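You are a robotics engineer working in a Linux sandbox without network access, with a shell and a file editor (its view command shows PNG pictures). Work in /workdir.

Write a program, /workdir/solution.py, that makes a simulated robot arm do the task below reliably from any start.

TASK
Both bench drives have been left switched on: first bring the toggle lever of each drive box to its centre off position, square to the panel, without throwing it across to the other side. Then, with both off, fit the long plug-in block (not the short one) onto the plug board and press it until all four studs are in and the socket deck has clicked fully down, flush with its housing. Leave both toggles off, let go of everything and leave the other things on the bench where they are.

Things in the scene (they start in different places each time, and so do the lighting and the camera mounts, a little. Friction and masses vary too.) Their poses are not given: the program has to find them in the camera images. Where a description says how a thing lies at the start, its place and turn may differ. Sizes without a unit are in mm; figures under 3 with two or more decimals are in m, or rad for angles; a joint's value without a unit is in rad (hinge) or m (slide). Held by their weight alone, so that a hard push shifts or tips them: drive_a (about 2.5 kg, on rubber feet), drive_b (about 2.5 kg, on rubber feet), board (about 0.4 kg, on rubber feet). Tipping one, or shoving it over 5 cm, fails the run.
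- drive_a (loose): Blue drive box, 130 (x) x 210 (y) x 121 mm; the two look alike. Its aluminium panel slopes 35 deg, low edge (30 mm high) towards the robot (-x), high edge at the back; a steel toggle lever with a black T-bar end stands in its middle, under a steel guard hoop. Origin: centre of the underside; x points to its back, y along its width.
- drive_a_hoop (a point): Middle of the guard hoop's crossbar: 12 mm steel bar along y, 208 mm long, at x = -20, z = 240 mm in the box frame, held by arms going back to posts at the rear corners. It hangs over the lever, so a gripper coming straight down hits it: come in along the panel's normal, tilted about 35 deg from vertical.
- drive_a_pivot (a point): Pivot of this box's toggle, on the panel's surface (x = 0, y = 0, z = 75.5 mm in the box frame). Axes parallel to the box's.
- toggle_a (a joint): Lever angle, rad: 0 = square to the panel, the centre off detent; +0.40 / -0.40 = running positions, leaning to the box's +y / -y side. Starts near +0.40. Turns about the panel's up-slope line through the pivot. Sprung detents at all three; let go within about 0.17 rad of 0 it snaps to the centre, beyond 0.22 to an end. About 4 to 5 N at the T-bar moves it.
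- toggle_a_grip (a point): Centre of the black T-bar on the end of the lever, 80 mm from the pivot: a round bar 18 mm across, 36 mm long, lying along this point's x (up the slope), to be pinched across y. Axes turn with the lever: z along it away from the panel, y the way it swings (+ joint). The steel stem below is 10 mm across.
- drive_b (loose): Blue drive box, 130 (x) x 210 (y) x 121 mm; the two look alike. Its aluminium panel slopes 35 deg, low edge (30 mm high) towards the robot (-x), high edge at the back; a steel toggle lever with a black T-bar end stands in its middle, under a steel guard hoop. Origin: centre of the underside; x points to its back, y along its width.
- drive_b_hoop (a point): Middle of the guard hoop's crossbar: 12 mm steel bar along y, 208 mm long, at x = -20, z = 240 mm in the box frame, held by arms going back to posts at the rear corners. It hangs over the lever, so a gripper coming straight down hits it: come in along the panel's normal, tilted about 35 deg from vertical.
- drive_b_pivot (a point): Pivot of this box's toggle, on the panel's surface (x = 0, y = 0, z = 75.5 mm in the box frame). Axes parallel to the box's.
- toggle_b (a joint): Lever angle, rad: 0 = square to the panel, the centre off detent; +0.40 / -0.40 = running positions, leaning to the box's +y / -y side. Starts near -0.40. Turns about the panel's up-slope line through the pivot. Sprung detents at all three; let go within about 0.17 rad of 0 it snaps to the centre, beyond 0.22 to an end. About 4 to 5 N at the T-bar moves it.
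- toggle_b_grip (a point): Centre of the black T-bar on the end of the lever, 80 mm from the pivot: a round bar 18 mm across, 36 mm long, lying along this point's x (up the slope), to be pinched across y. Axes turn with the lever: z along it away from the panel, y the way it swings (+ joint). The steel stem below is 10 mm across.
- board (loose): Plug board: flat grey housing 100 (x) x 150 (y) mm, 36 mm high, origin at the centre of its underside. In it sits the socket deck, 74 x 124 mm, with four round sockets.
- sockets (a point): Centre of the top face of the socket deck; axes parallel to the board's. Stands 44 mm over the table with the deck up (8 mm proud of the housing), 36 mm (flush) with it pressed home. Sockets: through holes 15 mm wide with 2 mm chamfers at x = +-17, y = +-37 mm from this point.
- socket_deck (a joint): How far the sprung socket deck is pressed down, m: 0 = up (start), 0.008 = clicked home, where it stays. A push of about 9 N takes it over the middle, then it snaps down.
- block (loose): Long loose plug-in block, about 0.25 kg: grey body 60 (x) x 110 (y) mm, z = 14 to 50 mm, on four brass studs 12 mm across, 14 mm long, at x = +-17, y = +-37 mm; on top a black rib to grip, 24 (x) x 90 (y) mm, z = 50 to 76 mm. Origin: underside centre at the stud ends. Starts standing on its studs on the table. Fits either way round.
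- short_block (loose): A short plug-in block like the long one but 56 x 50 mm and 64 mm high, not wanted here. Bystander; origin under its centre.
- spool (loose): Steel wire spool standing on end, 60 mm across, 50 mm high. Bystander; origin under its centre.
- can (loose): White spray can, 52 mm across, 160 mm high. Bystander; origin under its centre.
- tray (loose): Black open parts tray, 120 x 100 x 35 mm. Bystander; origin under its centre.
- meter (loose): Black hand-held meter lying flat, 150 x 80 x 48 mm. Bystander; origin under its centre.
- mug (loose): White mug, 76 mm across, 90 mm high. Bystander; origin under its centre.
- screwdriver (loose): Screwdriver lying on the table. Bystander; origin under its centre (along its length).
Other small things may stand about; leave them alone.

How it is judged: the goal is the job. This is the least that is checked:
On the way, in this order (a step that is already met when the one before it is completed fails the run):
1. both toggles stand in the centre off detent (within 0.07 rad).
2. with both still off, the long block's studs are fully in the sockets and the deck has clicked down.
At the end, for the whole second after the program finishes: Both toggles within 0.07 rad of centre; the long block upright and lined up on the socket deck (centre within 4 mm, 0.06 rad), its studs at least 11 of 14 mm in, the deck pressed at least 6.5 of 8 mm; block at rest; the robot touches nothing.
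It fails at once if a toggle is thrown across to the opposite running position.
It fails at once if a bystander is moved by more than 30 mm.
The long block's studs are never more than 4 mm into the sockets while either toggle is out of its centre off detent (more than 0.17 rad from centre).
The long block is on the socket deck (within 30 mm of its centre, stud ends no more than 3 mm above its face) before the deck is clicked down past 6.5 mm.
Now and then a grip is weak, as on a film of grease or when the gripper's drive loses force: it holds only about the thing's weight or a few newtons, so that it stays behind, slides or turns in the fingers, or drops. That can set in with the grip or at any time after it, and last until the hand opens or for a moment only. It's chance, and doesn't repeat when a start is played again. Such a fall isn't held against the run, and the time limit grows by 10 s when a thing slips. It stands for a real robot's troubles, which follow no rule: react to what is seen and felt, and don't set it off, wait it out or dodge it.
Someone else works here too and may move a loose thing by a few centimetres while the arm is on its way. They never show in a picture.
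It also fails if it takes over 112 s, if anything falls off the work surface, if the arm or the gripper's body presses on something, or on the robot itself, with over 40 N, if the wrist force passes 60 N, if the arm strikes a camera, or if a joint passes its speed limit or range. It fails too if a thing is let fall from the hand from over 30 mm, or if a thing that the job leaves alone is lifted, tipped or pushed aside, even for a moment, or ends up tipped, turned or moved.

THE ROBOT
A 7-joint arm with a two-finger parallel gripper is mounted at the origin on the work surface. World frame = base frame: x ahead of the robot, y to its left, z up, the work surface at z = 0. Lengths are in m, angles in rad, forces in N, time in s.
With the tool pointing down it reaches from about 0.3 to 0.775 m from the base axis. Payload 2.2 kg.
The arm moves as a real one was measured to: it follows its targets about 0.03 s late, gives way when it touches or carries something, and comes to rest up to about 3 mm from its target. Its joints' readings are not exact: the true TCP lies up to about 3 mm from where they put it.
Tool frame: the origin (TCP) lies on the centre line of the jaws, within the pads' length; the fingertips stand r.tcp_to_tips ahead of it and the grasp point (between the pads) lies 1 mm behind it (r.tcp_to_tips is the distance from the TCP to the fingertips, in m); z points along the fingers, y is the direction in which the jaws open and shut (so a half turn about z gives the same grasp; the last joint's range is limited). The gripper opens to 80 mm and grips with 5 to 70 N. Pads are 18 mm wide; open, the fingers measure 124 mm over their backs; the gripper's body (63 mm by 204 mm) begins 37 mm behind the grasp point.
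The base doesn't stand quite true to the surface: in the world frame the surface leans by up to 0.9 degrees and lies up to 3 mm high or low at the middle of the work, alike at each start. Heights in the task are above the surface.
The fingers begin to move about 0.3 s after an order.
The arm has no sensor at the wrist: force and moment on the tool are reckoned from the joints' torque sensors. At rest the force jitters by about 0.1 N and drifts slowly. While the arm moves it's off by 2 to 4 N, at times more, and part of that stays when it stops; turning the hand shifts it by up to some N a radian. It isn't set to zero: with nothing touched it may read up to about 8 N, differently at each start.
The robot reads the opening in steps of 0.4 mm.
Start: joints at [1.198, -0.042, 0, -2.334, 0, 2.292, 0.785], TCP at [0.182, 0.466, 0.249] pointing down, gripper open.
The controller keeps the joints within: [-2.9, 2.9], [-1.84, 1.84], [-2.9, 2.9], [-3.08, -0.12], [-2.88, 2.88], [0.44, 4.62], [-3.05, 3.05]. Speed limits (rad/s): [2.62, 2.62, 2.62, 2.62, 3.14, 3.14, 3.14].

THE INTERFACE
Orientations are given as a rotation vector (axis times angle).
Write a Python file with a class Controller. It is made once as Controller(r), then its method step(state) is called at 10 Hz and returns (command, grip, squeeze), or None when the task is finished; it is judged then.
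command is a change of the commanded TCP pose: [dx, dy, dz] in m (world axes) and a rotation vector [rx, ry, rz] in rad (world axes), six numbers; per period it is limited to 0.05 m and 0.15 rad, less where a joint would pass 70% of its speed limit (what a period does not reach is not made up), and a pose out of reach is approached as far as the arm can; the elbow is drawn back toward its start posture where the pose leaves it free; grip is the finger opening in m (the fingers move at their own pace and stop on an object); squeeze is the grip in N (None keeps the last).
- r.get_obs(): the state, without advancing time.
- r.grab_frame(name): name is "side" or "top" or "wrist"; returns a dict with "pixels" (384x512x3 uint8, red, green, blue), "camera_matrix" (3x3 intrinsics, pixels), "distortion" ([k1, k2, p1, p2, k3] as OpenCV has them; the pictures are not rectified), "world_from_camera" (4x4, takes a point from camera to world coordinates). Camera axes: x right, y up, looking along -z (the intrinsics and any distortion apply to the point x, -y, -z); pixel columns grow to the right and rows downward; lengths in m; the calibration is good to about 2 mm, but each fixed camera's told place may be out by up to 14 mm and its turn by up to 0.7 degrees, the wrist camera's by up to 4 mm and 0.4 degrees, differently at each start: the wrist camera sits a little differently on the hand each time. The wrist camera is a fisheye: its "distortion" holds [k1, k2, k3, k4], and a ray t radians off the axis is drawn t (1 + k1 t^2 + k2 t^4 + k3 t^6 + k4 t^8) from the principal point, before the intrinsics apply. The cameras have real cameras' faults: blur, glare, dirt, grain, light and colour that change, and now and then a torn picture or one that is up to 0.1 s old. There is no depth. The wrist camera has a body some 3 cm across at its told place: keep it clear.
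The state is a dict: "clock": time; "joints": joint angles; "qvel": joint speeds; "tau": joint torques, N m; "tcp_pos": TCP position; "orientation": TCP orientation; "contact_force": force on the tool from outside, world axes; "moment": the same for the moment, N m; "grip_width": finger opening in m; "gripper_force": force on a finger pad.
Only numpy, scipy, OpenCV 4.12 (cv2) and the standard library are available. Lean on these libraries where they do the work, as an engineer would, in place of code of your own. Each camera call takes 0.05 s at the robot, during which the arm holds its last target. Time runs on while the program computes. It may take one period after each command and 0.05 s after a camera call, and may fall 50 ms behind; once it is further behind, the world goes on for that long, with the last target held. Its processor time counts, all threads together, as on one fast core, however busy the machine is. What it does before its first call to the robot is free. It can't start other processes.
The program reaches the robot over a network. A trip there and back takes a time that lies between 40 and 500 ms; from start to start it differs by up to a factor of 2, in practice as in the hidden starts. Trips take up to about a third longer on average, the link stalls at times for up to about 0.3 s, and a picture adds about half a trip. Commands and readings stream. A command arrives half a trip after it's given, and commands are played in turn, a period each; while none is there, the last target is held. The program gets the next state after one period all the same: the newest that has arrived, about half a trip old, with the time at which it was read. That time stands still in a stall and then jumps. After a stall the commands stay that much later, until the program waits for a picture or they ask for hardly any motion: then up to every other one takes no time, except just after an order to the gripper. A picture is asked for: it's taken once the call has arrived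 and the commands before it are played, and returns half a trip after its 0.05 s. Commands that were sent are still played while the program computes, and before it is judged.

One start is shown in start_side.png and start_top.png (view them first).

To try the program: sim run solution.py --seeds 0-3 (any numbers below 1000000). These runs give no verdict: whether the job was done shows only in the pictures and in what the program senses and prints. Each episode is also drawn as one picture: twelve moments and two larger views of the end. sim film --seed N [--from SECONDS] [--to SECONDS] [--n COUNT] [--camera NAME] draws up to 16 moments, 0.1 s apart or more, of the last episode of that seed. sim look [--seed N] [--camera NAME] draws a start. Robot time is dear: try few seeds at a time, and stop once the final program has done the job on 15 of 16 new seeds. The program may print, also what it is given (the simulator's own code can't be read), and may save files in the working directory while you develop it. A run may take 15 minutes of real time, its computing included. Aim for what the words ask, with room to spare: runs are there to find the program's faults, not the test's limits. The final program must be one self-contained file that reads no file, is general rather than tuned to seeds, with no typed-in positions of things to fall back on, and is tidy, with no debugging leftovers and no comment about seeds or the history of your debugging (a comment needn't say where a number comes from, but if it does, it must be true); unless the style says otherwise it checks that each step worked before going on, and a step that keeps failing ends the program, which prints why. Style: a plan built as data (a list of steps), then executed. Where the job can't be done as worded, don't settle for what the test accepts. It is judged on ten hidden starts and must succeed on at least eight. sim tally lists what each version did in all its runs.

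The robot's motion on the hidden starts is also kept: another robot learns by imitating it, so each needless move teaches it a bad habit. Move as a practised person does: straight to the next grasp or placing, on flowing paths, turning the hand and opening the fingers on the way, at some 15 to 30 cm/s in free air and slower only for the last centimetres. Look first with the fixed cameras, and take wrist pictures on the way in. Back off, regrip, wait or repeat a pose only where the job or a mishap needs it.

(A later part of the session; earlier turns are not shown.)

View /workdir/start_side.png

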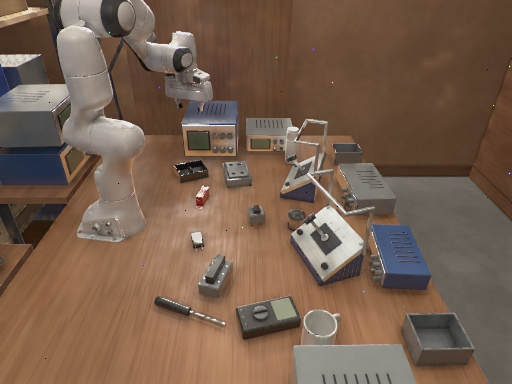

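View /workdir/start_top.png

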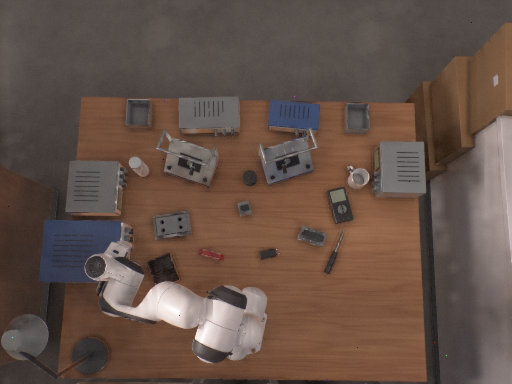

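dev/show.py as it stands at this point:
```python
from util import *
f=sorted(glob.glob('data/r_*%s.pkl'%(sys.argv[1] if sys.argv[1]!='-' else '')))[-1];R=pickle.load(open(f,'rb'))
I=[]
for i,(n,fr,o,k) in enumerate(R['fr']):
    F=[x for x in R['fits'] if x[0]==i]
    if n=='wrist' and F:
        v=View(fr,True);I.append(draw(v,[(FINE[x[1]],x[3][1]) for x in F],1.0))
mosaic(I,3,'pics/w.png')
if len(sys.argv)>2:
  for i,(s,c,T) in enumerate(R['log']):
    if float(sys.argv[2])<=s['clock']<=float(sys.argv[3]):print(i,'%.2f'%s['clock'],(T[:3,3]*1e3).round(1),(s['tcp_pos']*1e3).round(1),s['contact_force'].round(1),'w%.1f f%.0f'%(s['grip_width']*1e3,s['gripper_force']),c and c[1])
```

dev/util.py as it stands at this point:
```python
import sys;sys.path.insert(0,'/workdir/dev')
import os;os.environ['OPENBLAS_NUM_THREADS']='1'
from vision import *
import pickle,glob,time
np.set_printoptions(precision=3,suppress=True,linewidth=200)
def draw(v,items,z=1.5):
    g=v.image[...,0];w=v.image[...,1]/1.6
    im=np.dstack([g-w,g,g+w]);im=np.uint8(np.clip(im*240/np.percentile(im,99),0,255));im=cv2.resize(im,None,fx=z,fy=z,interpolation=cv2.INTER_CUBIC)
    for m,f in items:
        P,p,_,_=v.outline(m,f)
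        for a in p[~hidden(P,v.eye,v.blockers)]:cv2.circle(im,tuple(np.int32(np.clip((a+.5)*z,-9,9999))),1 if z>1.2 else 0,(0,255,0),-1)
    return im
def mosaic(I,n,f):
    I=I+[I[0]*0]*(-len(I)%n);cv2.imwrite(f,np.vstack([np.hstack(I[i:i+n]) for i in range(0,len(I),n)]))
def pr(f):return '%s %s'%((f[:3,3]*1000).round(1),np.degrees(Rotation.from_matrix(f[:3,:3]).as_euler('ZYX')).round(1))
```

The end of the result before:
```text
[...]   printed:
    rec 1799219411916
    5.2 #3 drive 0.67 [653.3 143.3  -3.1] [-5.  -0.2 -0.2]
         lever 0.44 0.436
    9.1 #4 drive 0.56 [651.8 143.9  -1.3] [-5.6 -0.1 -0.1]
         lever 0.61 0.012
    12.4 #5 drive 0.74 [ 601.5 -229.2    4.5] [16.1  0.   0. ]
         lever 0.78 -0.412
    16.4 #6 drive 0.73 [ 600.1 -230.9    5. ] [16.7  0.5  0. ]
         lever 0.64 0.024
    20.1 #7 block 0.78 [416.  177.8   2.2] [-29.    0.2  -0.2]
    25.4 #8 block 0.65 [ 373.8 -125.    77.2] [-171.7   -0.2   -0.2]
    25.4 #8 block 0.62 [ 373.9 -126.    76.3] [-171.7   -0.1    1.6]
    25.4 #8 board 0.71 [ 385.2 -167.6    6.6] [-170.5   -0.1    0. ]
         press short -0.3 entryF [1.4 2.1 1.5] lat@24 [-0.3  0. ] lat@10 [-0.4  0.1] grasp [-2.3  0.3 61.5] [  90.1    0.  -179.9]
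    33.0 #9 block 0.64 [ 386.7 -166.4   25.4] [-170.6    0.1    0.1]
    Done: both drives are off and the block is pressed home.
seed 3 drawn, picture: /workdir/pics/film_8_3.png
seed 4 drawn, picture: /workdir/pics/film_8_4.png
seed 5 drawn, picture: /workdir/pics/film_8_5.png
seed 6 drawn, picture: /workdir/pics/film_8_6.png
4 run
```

View /workdir/pics/film_8_4.png

```bash
cd /workdir; python3 dev/show.py 411737 18.5 33; cat > dev/forces.py <<'E'
from util import *
# force excursions outside the pinch and the press, and drift between target and tool at each picture
for f in sorted(glob.glob('data/r_*'))[-int(sys.argv[1]):]:
    R=pickle.load(open(f,'rb'));L=R['log'];F=np.array([x[0]['contact_force'] for x in L])
    from scipy.ndimage import median_filter
    D=np.linalg.norm(F-median_filter(F,(31,1)),axis=1);Q=np.array([x[0]['joints'] for x in L])
    ev=['%.1f:%.0f(w%.0f z%.0f)'%(L[i][0]['clock'],D[i],L[i][0]['grip_width']*1e3,L[i][0]['tcp_pos'][2]*1e3) for i in range(len(L)) if D[i]>5.5 and D[i]==D[max(0,i-5):i+6].max()]
    dr=[round(float(np.linalg.norm(o['tcp_pos']-L[k-1][2][:3,3])*1e3),1) for n,fr,o,k in R['fr'] if k>0]
    room=np.minimum(Q-[-2.9,-1.84,-2.9,-3.08,-2.88,.44,-3.05],[2.9,1.84,2.9,-.12,2.88,4.62,3.05]-Q).min(0)
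    print(f[-10:-4],' '.join(ev),dr,'j%d %.2f'%(room.argmin()+1,room.min()))
E
python3 dev/forces.py 4
```

View /workdir/pics/w.png

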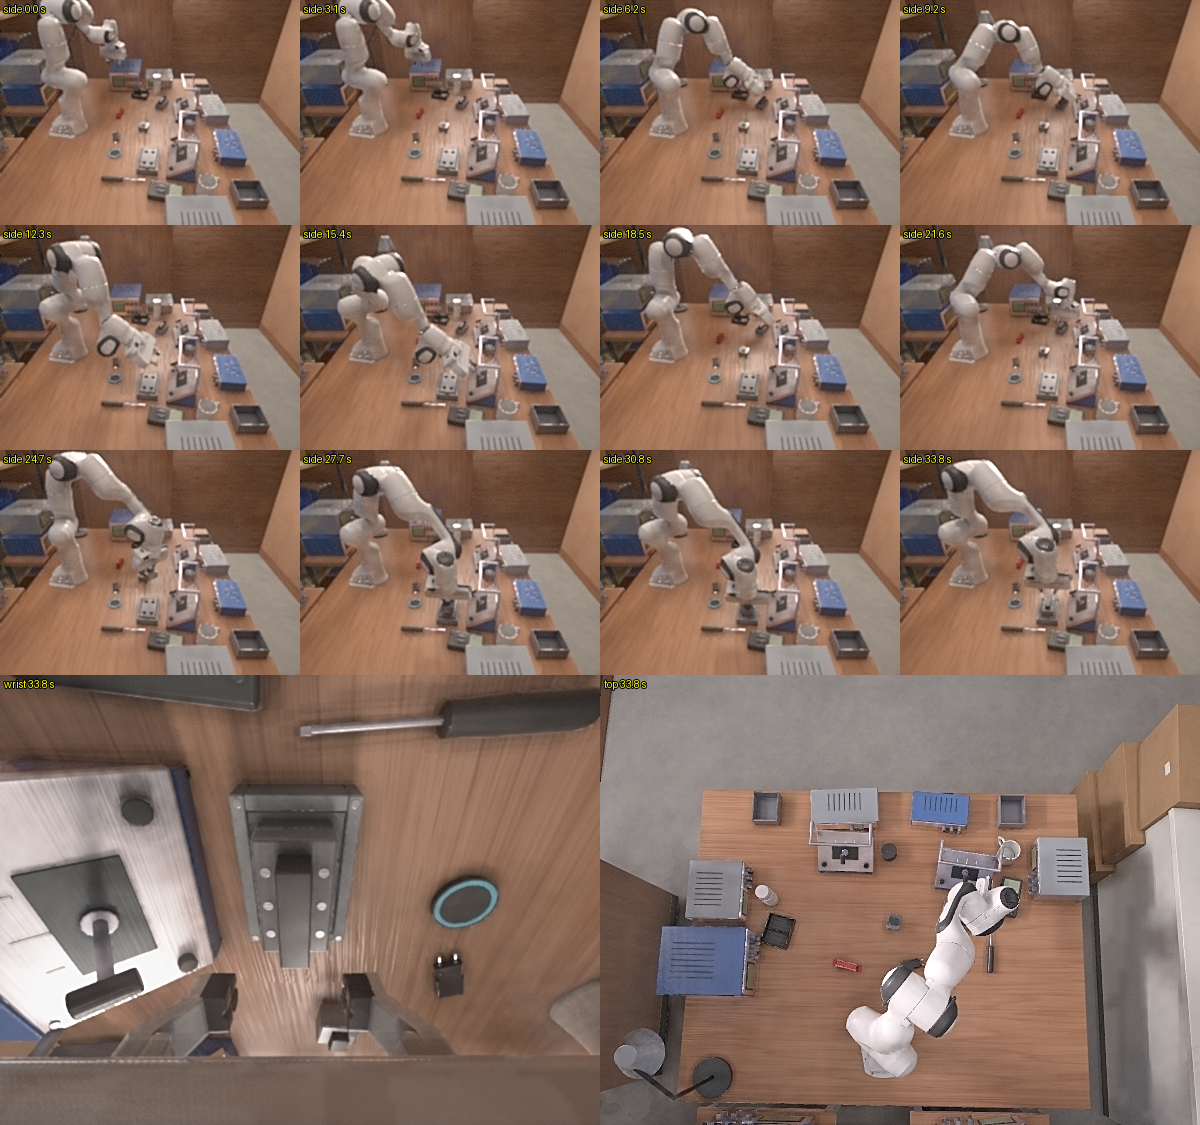

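```text
137 18.57 [564.1  63.2 186.2] [560.   18.6 191.8] [-3.6  0.6 -2.4] w48.2 f0 0.048
138 18.68 [564.7  74.7 183.9] [560.9  31.6 190.3] [-3.7  0.8 -2.6] w48.2 f0 0.048
139 18.81 [565.2  87.5 181.4] [561.2  44.4 189.2] [-3.3  1.  -1.9] w48.2 f0 0.048
140 18.89 [565.6 103.1 178.1] [561.6  52.9 187.9] [-2.6 -0.5 -0.9] w48.2 f0 0.048
141 18.99 [565.6 122.8 173.8] [562.2  62.7 185.5] [-2.8  0.5 -1.8] w48.2 f0 0.048
142 19.07 [565.  147.5 168.2] [562.8  71.  183.8] [-3.2  0.5 -1.9] w48.2 f0 0.048
143 19.21 [563.3 174.2 162. ] [562.9  87.4 180.4] [-3.1  0.1 -2. ] w48.2 f0 0.048
144 19.30 [560.7 201.1 155.4] [562.9 101.3 177.4] [-2.4 -0.1 -1.8] w48.2 f0 0.048
145 19.41 [557.2 226.6 149.1] [562.4 121.3 172.7] [-3.  -1.  -0.3] w48.2 f0 0.048
146 19.49 [554.3 244.2 144.6] [561.4 141.3 168. ] [-2.6 -0.3 -0.5] w48.2 f0 0.048
147 19.61 [552.2 254.9 141.9] [559.5 173.4 160.9] [-2.3  0.8 -0.5] w48.2 f0 0.048
148 19.70 [550.7 262.5 139.9] [557.2 198.5 154.7] [-2.  -1.1  0.3] w48.2 f0 0.048
149 19.78 [549.9 266.3 138.9] [554.5 220.  149.1] [-2.6  0.8 -0.3] w48.2 f0 0.048
150 19.85 [549.6 267.2 138.7] [552.7 235.6 145.2] [-2.3  0.7 -0. ] w48.2 f0 0.048
151 20.00 [548.8 267.6 136.7] [550.7 256.  139.9] [-1.5  0.6 -1. ] w48.2 f0 0.048
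152 20.57 [547.7 267.8 132.3] [549.6 267.  137.6] [-1.2  0.4  0.6] w48.2 f0 0.048
153 20.73 [546.2 268.1 123.4] [549.6 267.  137.6] [-1.3  0.3  0.4] w48.2 f0 0.048
154 20.82 [545.  268.3 111. ] [549.6 267.  137.6] [-1.1  0.4  0.5] w48.2 f0 0.048
155 20.90 [544.3 268.4  98.3] [549.4 267.  137.4] [-1.3  0.4  1.2] w48.2 f0 0.048
156 21.02 [543.9 268.5  88.2] [547.2 267.1 132.2] [-2.7  1.1  1.4] w48.2 f0 0.048
157 21.12 [543.7 268.5  80.2] [545.8 267.4 122.6] [-3.6  0.8  1.6] w48.2 f0 0.048
158 21.23 [543.6 268.5  73.9] [544.7 267.5 110.5] [-2.  -0.5  1.7] w48.2 f0 0.048
159 21.33 [543.6 268.5  68.4] [543.9 267.5  97.2] [-2.4  0.3  0.4] w48.2 f0 0.0
160 21.43 [543.6 268.6  63.5] [543.6 267.4  86.6] [-1.7  1.1 -0.1] w48.2 f0 0.0
161 21.52 [543.6 268.6  59.8] [543.4 267.4  79.7] [-2.   1.4  0.7] w48.2 f0 0.0
162 21.63 [543.6 268.6  58. ] [543.1 267.3  73.8] [-2.2  1.6  1.5] w48.2 f0 0.0
163 21.73 [543.6 268.6  57.6] [543.  267.3  68.5] [-1.3  0.9  1.9] w48.2 f0 0.0
164 21.80 [543.6 268.6  57.6] [543.  267.3  64.9] [-1.6  1.1  2.1] w48.2 f0 0.0
165 21.93 [543.6 268.6  57.6] [543.1 267.4  59.5] [-2.   0.3  1.3] w46.2 f0 0.0
166 21.99 [543.6 268.6  57.6] [543.2 267.4  58.4] [-1.7  1.   1.3] w41.9 f0 0.0
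167 22.10 [543.6 268.6  57.6] [543.4 267.5  58.1] [-1.5  1.   1.6] w31.6 f0 0.0
168 22.23 [543.5 268.5  59.9] [543.5 267.7  58.2] [-1.5  1.   1.6] w23.7 f60 0.0
169 22.32 [543.5 268.1  69. ] [543.5 267.7  58.2] [-2.   1.1  2.3] w23.7 f60 0.0
170 22.42 [543.2 265.5  87. ] [543.5 267.7  58.2] [-2.2  1.   2.7] w23.7 f60 0.0
171 22.51 [542.  256.8 110.3] [543.5 267.7  58.2] [-2.3  1.   3. ] w23.7 f60 0.0
172 22.62 [539.4 240.1 131.6] [543.7 267.7  58.4] [-1.9  1.1 -1.1] w23.7 f60 0.0
173 22.68 [535.  217.6 146.2] [544.3 267.8  60.4] [-1.4  1.1 -3.5] w23.7 f60 0.0
174 22.82 [528.9 192.3 154.6] [545.5 266.9  78.2] [-0.5  1.7 -4.6] w23.7 f60 0.0
175 22.92 [521.2 166.4 158.3] [545.3 260.7 103.8] [-0.7  2.9 -3.6] w23.7 f60 0.0
176 23.02 [512.2 140.6 158.9] [542.9 243.5 131.8] [-1.1  3.1  0.4] w23.7 f60 0.0
177 23.12 [503.2 115.6 159.2] [539.3 221.5 146.9] [-2.5  2.6 -1.1] w23.7 f60 0.0
178 23.22 [494.6  91.8 159.5] [533.1 194.6 154.4] [-1.1  1.8 -0.3] w23.7 f60 0.0
179 23.32 [486.8  69.2 159.7] [525.  166.6 157.8] [-2.2  2.2 -2.1] w23.7 f60 0.0
180 23.43 [479.6  47.7 160. ] [514.8 138.9 158.7] [-0.9  2.5 -0.7] w23.7 f60 0.0
181 23.52 [473.2  26.9 160.3] [506.  115.5 158.4] [-1.1  2.9 -2.5] w23.7 f60 0.0
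182 23.61 [467.7   6.8 160.6] [498.6  95.1 158.4] [-2.1  3.  -3.3] w23.7 f60 0.0
183 23.73 [463.1 -12.9 160.9] [488.3  66.9 159.1] [-1.7  2.9 -1.2] w23.7 f60 0.0
184 23.82 [459.4 -32.3 161.2] [481.5  47.3 159.4] [-1.5  4.1 -1.5] w23.7 f60 0.0
185 23.93 [456.4 -51.5 161.5] [474.8  26.4 159.5] [-2.5  4.  -2.5] w23.7 f60 0.0
186 24.03 [454.3 -70.9 161.8] [468.5   4.6 159.8] [-0.8  3.9 -2.2] w23.7 f60 0.0
187 24.12 [452.8 -90.5 162.1] [464.1 -13.4 160.1] [-0.7  3.8 -1.8] w23.7 f60 0.0
188 24.23 [ 452.1 -110.5  162.3] [459.8 -34.3 160.4] [-1.1  4.3 -1.9] w23.7 f60 0.0
189 24.32 [ 452.1 -131.   162.6] [457.2 -50.3 160.6] [-1.2  5.1 -2.4] w23.7 f60 0.0
190 24.43 [ 452.6 -152.3  162.9] [454.5 -71.2 160.9] [ 0.5  4.5 -2. ] w23.7 f60 0.0
191 24.53 [ 453.6 -174.4  163.2] [451.9 -92.  161.5] [ 0.5  5.  -2. ] w23.7 f60 0.0
192 24.63 [ 454.8 -197.5  163.4] [ 450.4 -111.6  162.6] [ 0.8  5.6 -2.4] w23.7 f60 0.0
193 24.73 [ 455.  -221.1  162.6] [ 450.6 -130.6  162.8] [ 0.2  5.4 -2.4] w23.7 f60 0.0
194 24.82 [ 454.  -245.1  160.1] [ 450.9 -149.8  162.4] [ 1.1  5.1 -2.5] w23.7 f60 0.0
195 24.88 [ 452.4 -263.8  155.6] [ 451.4 -162.3  162.4] [ 0.9  5.4 -2.6] w23.7 f60 0.0
196 25.02 [ 451.2 -274.3  150.2] [ 453.  -194.4  163.1] [ 1.7  4.7 -0.5] w23.7 f60 0.0
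197 25.13 [ 450.6 -279.2  144.2] [ 453.5 -221.9  162.6] [ 3.6  6.2 -2.2] w23.7 f60 0.0
198 25.23 [ 450.4 -280.1  140.5] [ 452.4 -245.7  160.1] [ 1.7  3.7 -1. ] w23.7 f60 0.0
199 25.32 [ 450.4 -280.1  139.5] [ 450.2 -264.7  156. ] [ 1.9  1.5 -1.8] w23.7 f60 0.0
200 25.43 [ 450.1 -280.6  138.2] [ 448.5 -277.2  149.8] [ 2.3  2.2 -1.1] w23.7 f60 0.0
201 26.07 [ 449.8 -284.1  138. ] [ 450.5 -280.2  138.2] [ 3.3  4.5 -1.2] w23.7 f60 0.0
202 26.18 [ 449.1 -290.4  137.3] [ 450.5 -280.2  138.2] [ 3.6  4.3 -1. ] w23.7 f60 0.0
203 26.26 [ 448.2 -297.5  135.8] [ 450.5 -280.2  138.2] [ 3.5  4.3 -1. ] w23.7 f60 0.0
204 26.38 [ 447.4 -303.6  133.3] [ 450.5 -281.2  138.1] [ 3.2  5.  -2. ] w23.7 f60 0.0
205 26.48 [ 446.7 -308.1  129.5] [ 449.6 -285.7  138.7] [ 2.4  5.2 -2. ] w23.7 f60 0.0
206 26.58 [ 446.4 -309.9  125.7] [ 448.2 -293.5  138.4] [ 3.   4.3 -1.1] w23.7 f60 0.0
207 26.68 [ 446.4 -310.2  123.6] [ 447.3 -299.8  136.2] [ 1.9  4.7 -1.7] w23.7 f60 0.0
208 26.77 [ 446.4 -310.2  123.1] [ 446.7 -305.8  132.9] [ 2.1  4.5 -1. ] w23.7 f60 0.0
209 26.87 [ 446.4 -310.2  121.5] [ 446.  -309.   129.6] [ 1.9  4.4 -1.8] w23.7 f60 0.0
210 26.98 [ 446.3 -310.2  119.5] [ 445.9 -310.3  126.1] [ 1.8  3.9 -1.5] w23.7 f60 0.0
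211 27.05 [ 446.3 -310.2  117.5] [ 446.2 -310.2  124.4] [ 1.8  4.4 -1.3] w23.7 f60 0.0
212 27.18 [ 446.3 -310.2  115.5] [ 446.6 -310.1  123.4] [ 2.3  4.7 -0.5] w23.7 f60 0.0
213 27.27 [ 446.3 -310.2  114.6] [ 446.5 -310.4  122.8] [2.7 4.3 0. ] w23.7 f60 0.0
214 27.38 [ 446.3 -309.9  112.6] [ 446.4 -310.5  120.8] [2.7 4.5 0.4] w23.7 f60 0.0
215 27.46 [ 446.3 -309.9  110.6] [ 446.6 -310.4  118.8] [ 2.9  4.1 -0.1] w23.7 f60 0.0
216 27.58 [ 446.2 -310.   108.6] [ 446.7 -310.4  116.1] [ 2.7  3.9 -0.3] w23.7 f60 0.0
217 27.68 [ 446.2 -310.   107. ] [ 446.7 -310.5  115.3] [ 2.6  4.  -0.4] w23.7 f60 0.0
218 27.74 [ 446.2 -310.   106.4] [ 446.7 -310.4  114.8] [ 2.8  3.6 -0.5] w23.7 f60 0.0
219 27.86 [ 446.2 -310.   104.4] [ 446.5 -310.1  112.3] [ 2.8  3.7 -0.4] w23.7 f60 0.0
220 27.97 [ 446.2 -310.   102.4] [ 446.5 -310.1  109.5] [ 2.1  3.5 -0.5] w23.7 f60 0.0
221 28.07 [ 446.2 -310.   100.4] [ 446.5 -310.2  107.9] [ 2.2  3.1 -1. ] w23.7 f60 0.0
222 28.18 [ 446.2 -310.    98.7] [ 446.6 -310.2  107.2] [ 1.9  3.3 -1.1] w23.7 f60 0.0
223 28.28 [ 446.2 -310.    97.5] [ 446.6 -309.9  106.1] [ 2.1  3.5 -0.9] w23.7 f60 0.0
224 28.36 [ 446.2 -310.    95.5] [ 446.4 -309.7  104.2] [ 2.1  3.  -0.6] w23.7 f60 0.0
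225 28.48 [ 446.2 -310.    93.5] [ 446.3 -309.7  100.8] [ 2.5  2.6 -1.1] w23.7 f60 0.0
226 28.57 [ 446.2 -310.    91.5] [ 446.3 -309.7   99.6] [ 1.8  2.7 -0.3] w23.7 f60 0.0
227 28.62 [ 446.2 -310.    90.3] [ 446.4 -309.7   99.1] [ 1.8  2.9 -0.5] w23.7 f60 0.0
228 28.78 [ 446.2 -310.    88.3] [ 446.3 -309.6   96.9] [ 2.3  3.7 -0.5] w23.7 f60 0.0
229 28.87 [ 446.2 -310.    86.3] [ 446.3 -309.6   95. ] [0.8 3.3 1.4] w23.7 f60 0.0
230 28.98 [ 446.2 -310.    85.7] [ 446.4 -309.6   94.6] [0.4 4.  4.5] w23.7 f60 0.0
231 29.06 [ 446.2 -310.    85.4] [ 446.3 -309.6   94.4] [0.8 4.3 5.4] w23.7 f60 0.0
232 29.15 [ 446.2 -310.    84.7] [ 446.4 -309.5   93.8] [0.3 5.2 7.1] w23.7 f60 0.0
233 29.27 [ 446.2 -310.    83.9] [ 446.3 -309.5   91.7] [1.2 4.3 2.8] w23.7 f60 0.0
234 29.38 [ 446.2 -310.    83.1] [ 446.4 -309.3   87.3] [-2.   5.2  7.6] w23.7 f60 0.0
235 29.48 [ 446.2 -310.    82.3] [ 446.4 -309.5   87.8] [1.  4.5 1. ] w23.7 f60 0.0
236 29.57 [ 446.2 -310.    81.5] [ 446.4 -309.5   87.7] [0.8 4.5 2.4] w23.7 f60 0.0
237 29.68 [ 446.2 -310.    80.7] [ 446.4 -309.5   87.7] [0.3 4.8 3.9] w23.7 f60 0.0
238 29.77 [ 446.2 -310.    79.9] [ 446.4 -309.4   87.6] [-0.1  5.1  5.3] w23.7 f60 0.0
239 29.88 [ 446.2 -310.    79.1] [ 446.5 -309.4   87.5] [-0.2  5.3  7.2] w23.7 f60 0.0
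240 29.96 [ 446.2 -310.    78.3] [ 446.5 -309.4   87.4] [-0.4  5.7  8.3] w23.7 f60 0.0
241 30.03 [ 446.2 -310.    78.1] [ 446.5 -309.4   87.4] [-0.7  5.9  9.5] w23.7 f60 0.0
242 30.18 [ 446.2 -310.    77.9] [ 446.5 -309.3   87.3] [-1.3  6.4 12. ] w23.7 f60 0.0
243 30.28 [ 446.2 -310.    77.7] [ 446.5 -309.3   87.2] [-1.6  6.8 13.6] w23.7 f60 0.0
244 30.36 [ 446.2 -310.    78.5] [ 446.5 -309.3   87.2] [-1.9  7.2 14.8] w23.7 f60 0.048
245 30.48 [ 446.3 -309.8   80.9] [ 446.6 -309.3   87.2] [-2.2  7.2 14.8] w23.7 f60 0.048
246 30.58 [ 446.4 -309.5   84. ] [ 446.6 -309.3   87.2] [-2.3  7.5 15.2] w23.7 f60 0.048
247 30.68 [ 446.5 -309.3   86.4] [ 446.6 -309.3   87.2] [-2.1  7.5 15.6] w23.7 f60 0.048
248 30.78 [ 446.5 -309.3   87.2] [ 446.6 -309.3   87.2] [-2.1  7.4 14. ] w23.7 f60 0.048
249 30.87 [ 446.5 -309.3   87.2] [ 446.6 -309.3   87.3] [-1.4  6.8 11.9] w23.7 f60 0.048
250 30.98 [ 446.5 -309.3   87.2] [ 446.7 -309.4   87.6] [ 1.9  3.  -0.2] w24.5 f0 0.048
251 31.05 [ 446.5 -309.3   88.6] [ 446.9 -309.7   87.5] [ 1.9  3.3 -1.4] w29.2 f0 0.048
252 31.16 [ 446.5 -309.3   94.3] [ 447.2 -309.9   87.8] [ 1.9  3.2 -1.2] w39.5 f0 0.048
253 31.24 [ 446.5 -309.3  105.6] [ 447.4 -309.9   88. ] [ 1.7  3.3 -1.1] w46.2 f0 0.048
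254 31.37 [ 446.5 -309.3  121.2] [ 447.4 -309.8   88. ] [ 1.7  3.4 -1.1] w47.8 f0 0.048
255 31.47 [ 446.5 -309.3  138.2] [ 447.5 -310.    88.6] [ 1.7  3.3 -1.6] w47.8 f0 0.048
256 31.57 [ 446.5 -309.3  153.8] [ 448.  -310.4   92.1] [ 1.7  2.7 -1.9] w48.2 f0 0.048
257 31.68 [ 446.5 -309.3  165.1] [ 448.6 -310.7  104.4] [ 3.1  3.2 -2.3] w48.2 f0 0.048
258 31.76 [ 446.5 -309.3  170.8] [ 448.9 -310.8  116.9] [ 2.9  3.7 -1.6] w48.2 f0 0.048
259 31.87 [ 446.5 -309.3  172.2] [ 448.7 -310.6  136.9] [ 3.2  2.8 -0.9] w48.2 f0 0.048
260 31.97 [ 447.6 -309.8  173.9] [ 448.1 -310.1  153.3] [2.5 3.3 0.6] w48.2 f0 None
411737 8.8:11(w18 z134) 15.3:9(w18 z140) 30.7:13(w24 z87) [0.7, 0.7, 0.8, 1.1, 1.1, 1.3, 2.0] j4 0.32
411916 8.6:11(w18 z135) 16.0:7(w18 z143) 30.4:7(w24 z92) 31.8:21(w24 z90) [0.7, 0.6, 1.0, 0.9, 1.1, 1.9, 1.5] j4 0.33
412233 9.1:12(w18 z134) 16.1:11(w18 z139) 31.0:19(w24 z82) [3.1, 5.4, 1.5, 1.3, 0.4, 1.4, 2.2] j4 0.41
412283 8.0:11(w18 z136) 14.9:9(w18 z139) 14.9:9(w18 z139) 28.7:17(w24 z85) [0.6, 0.6, 1.1, 1.1, 0.6, 2.0, 2.6] j4 0.25
```

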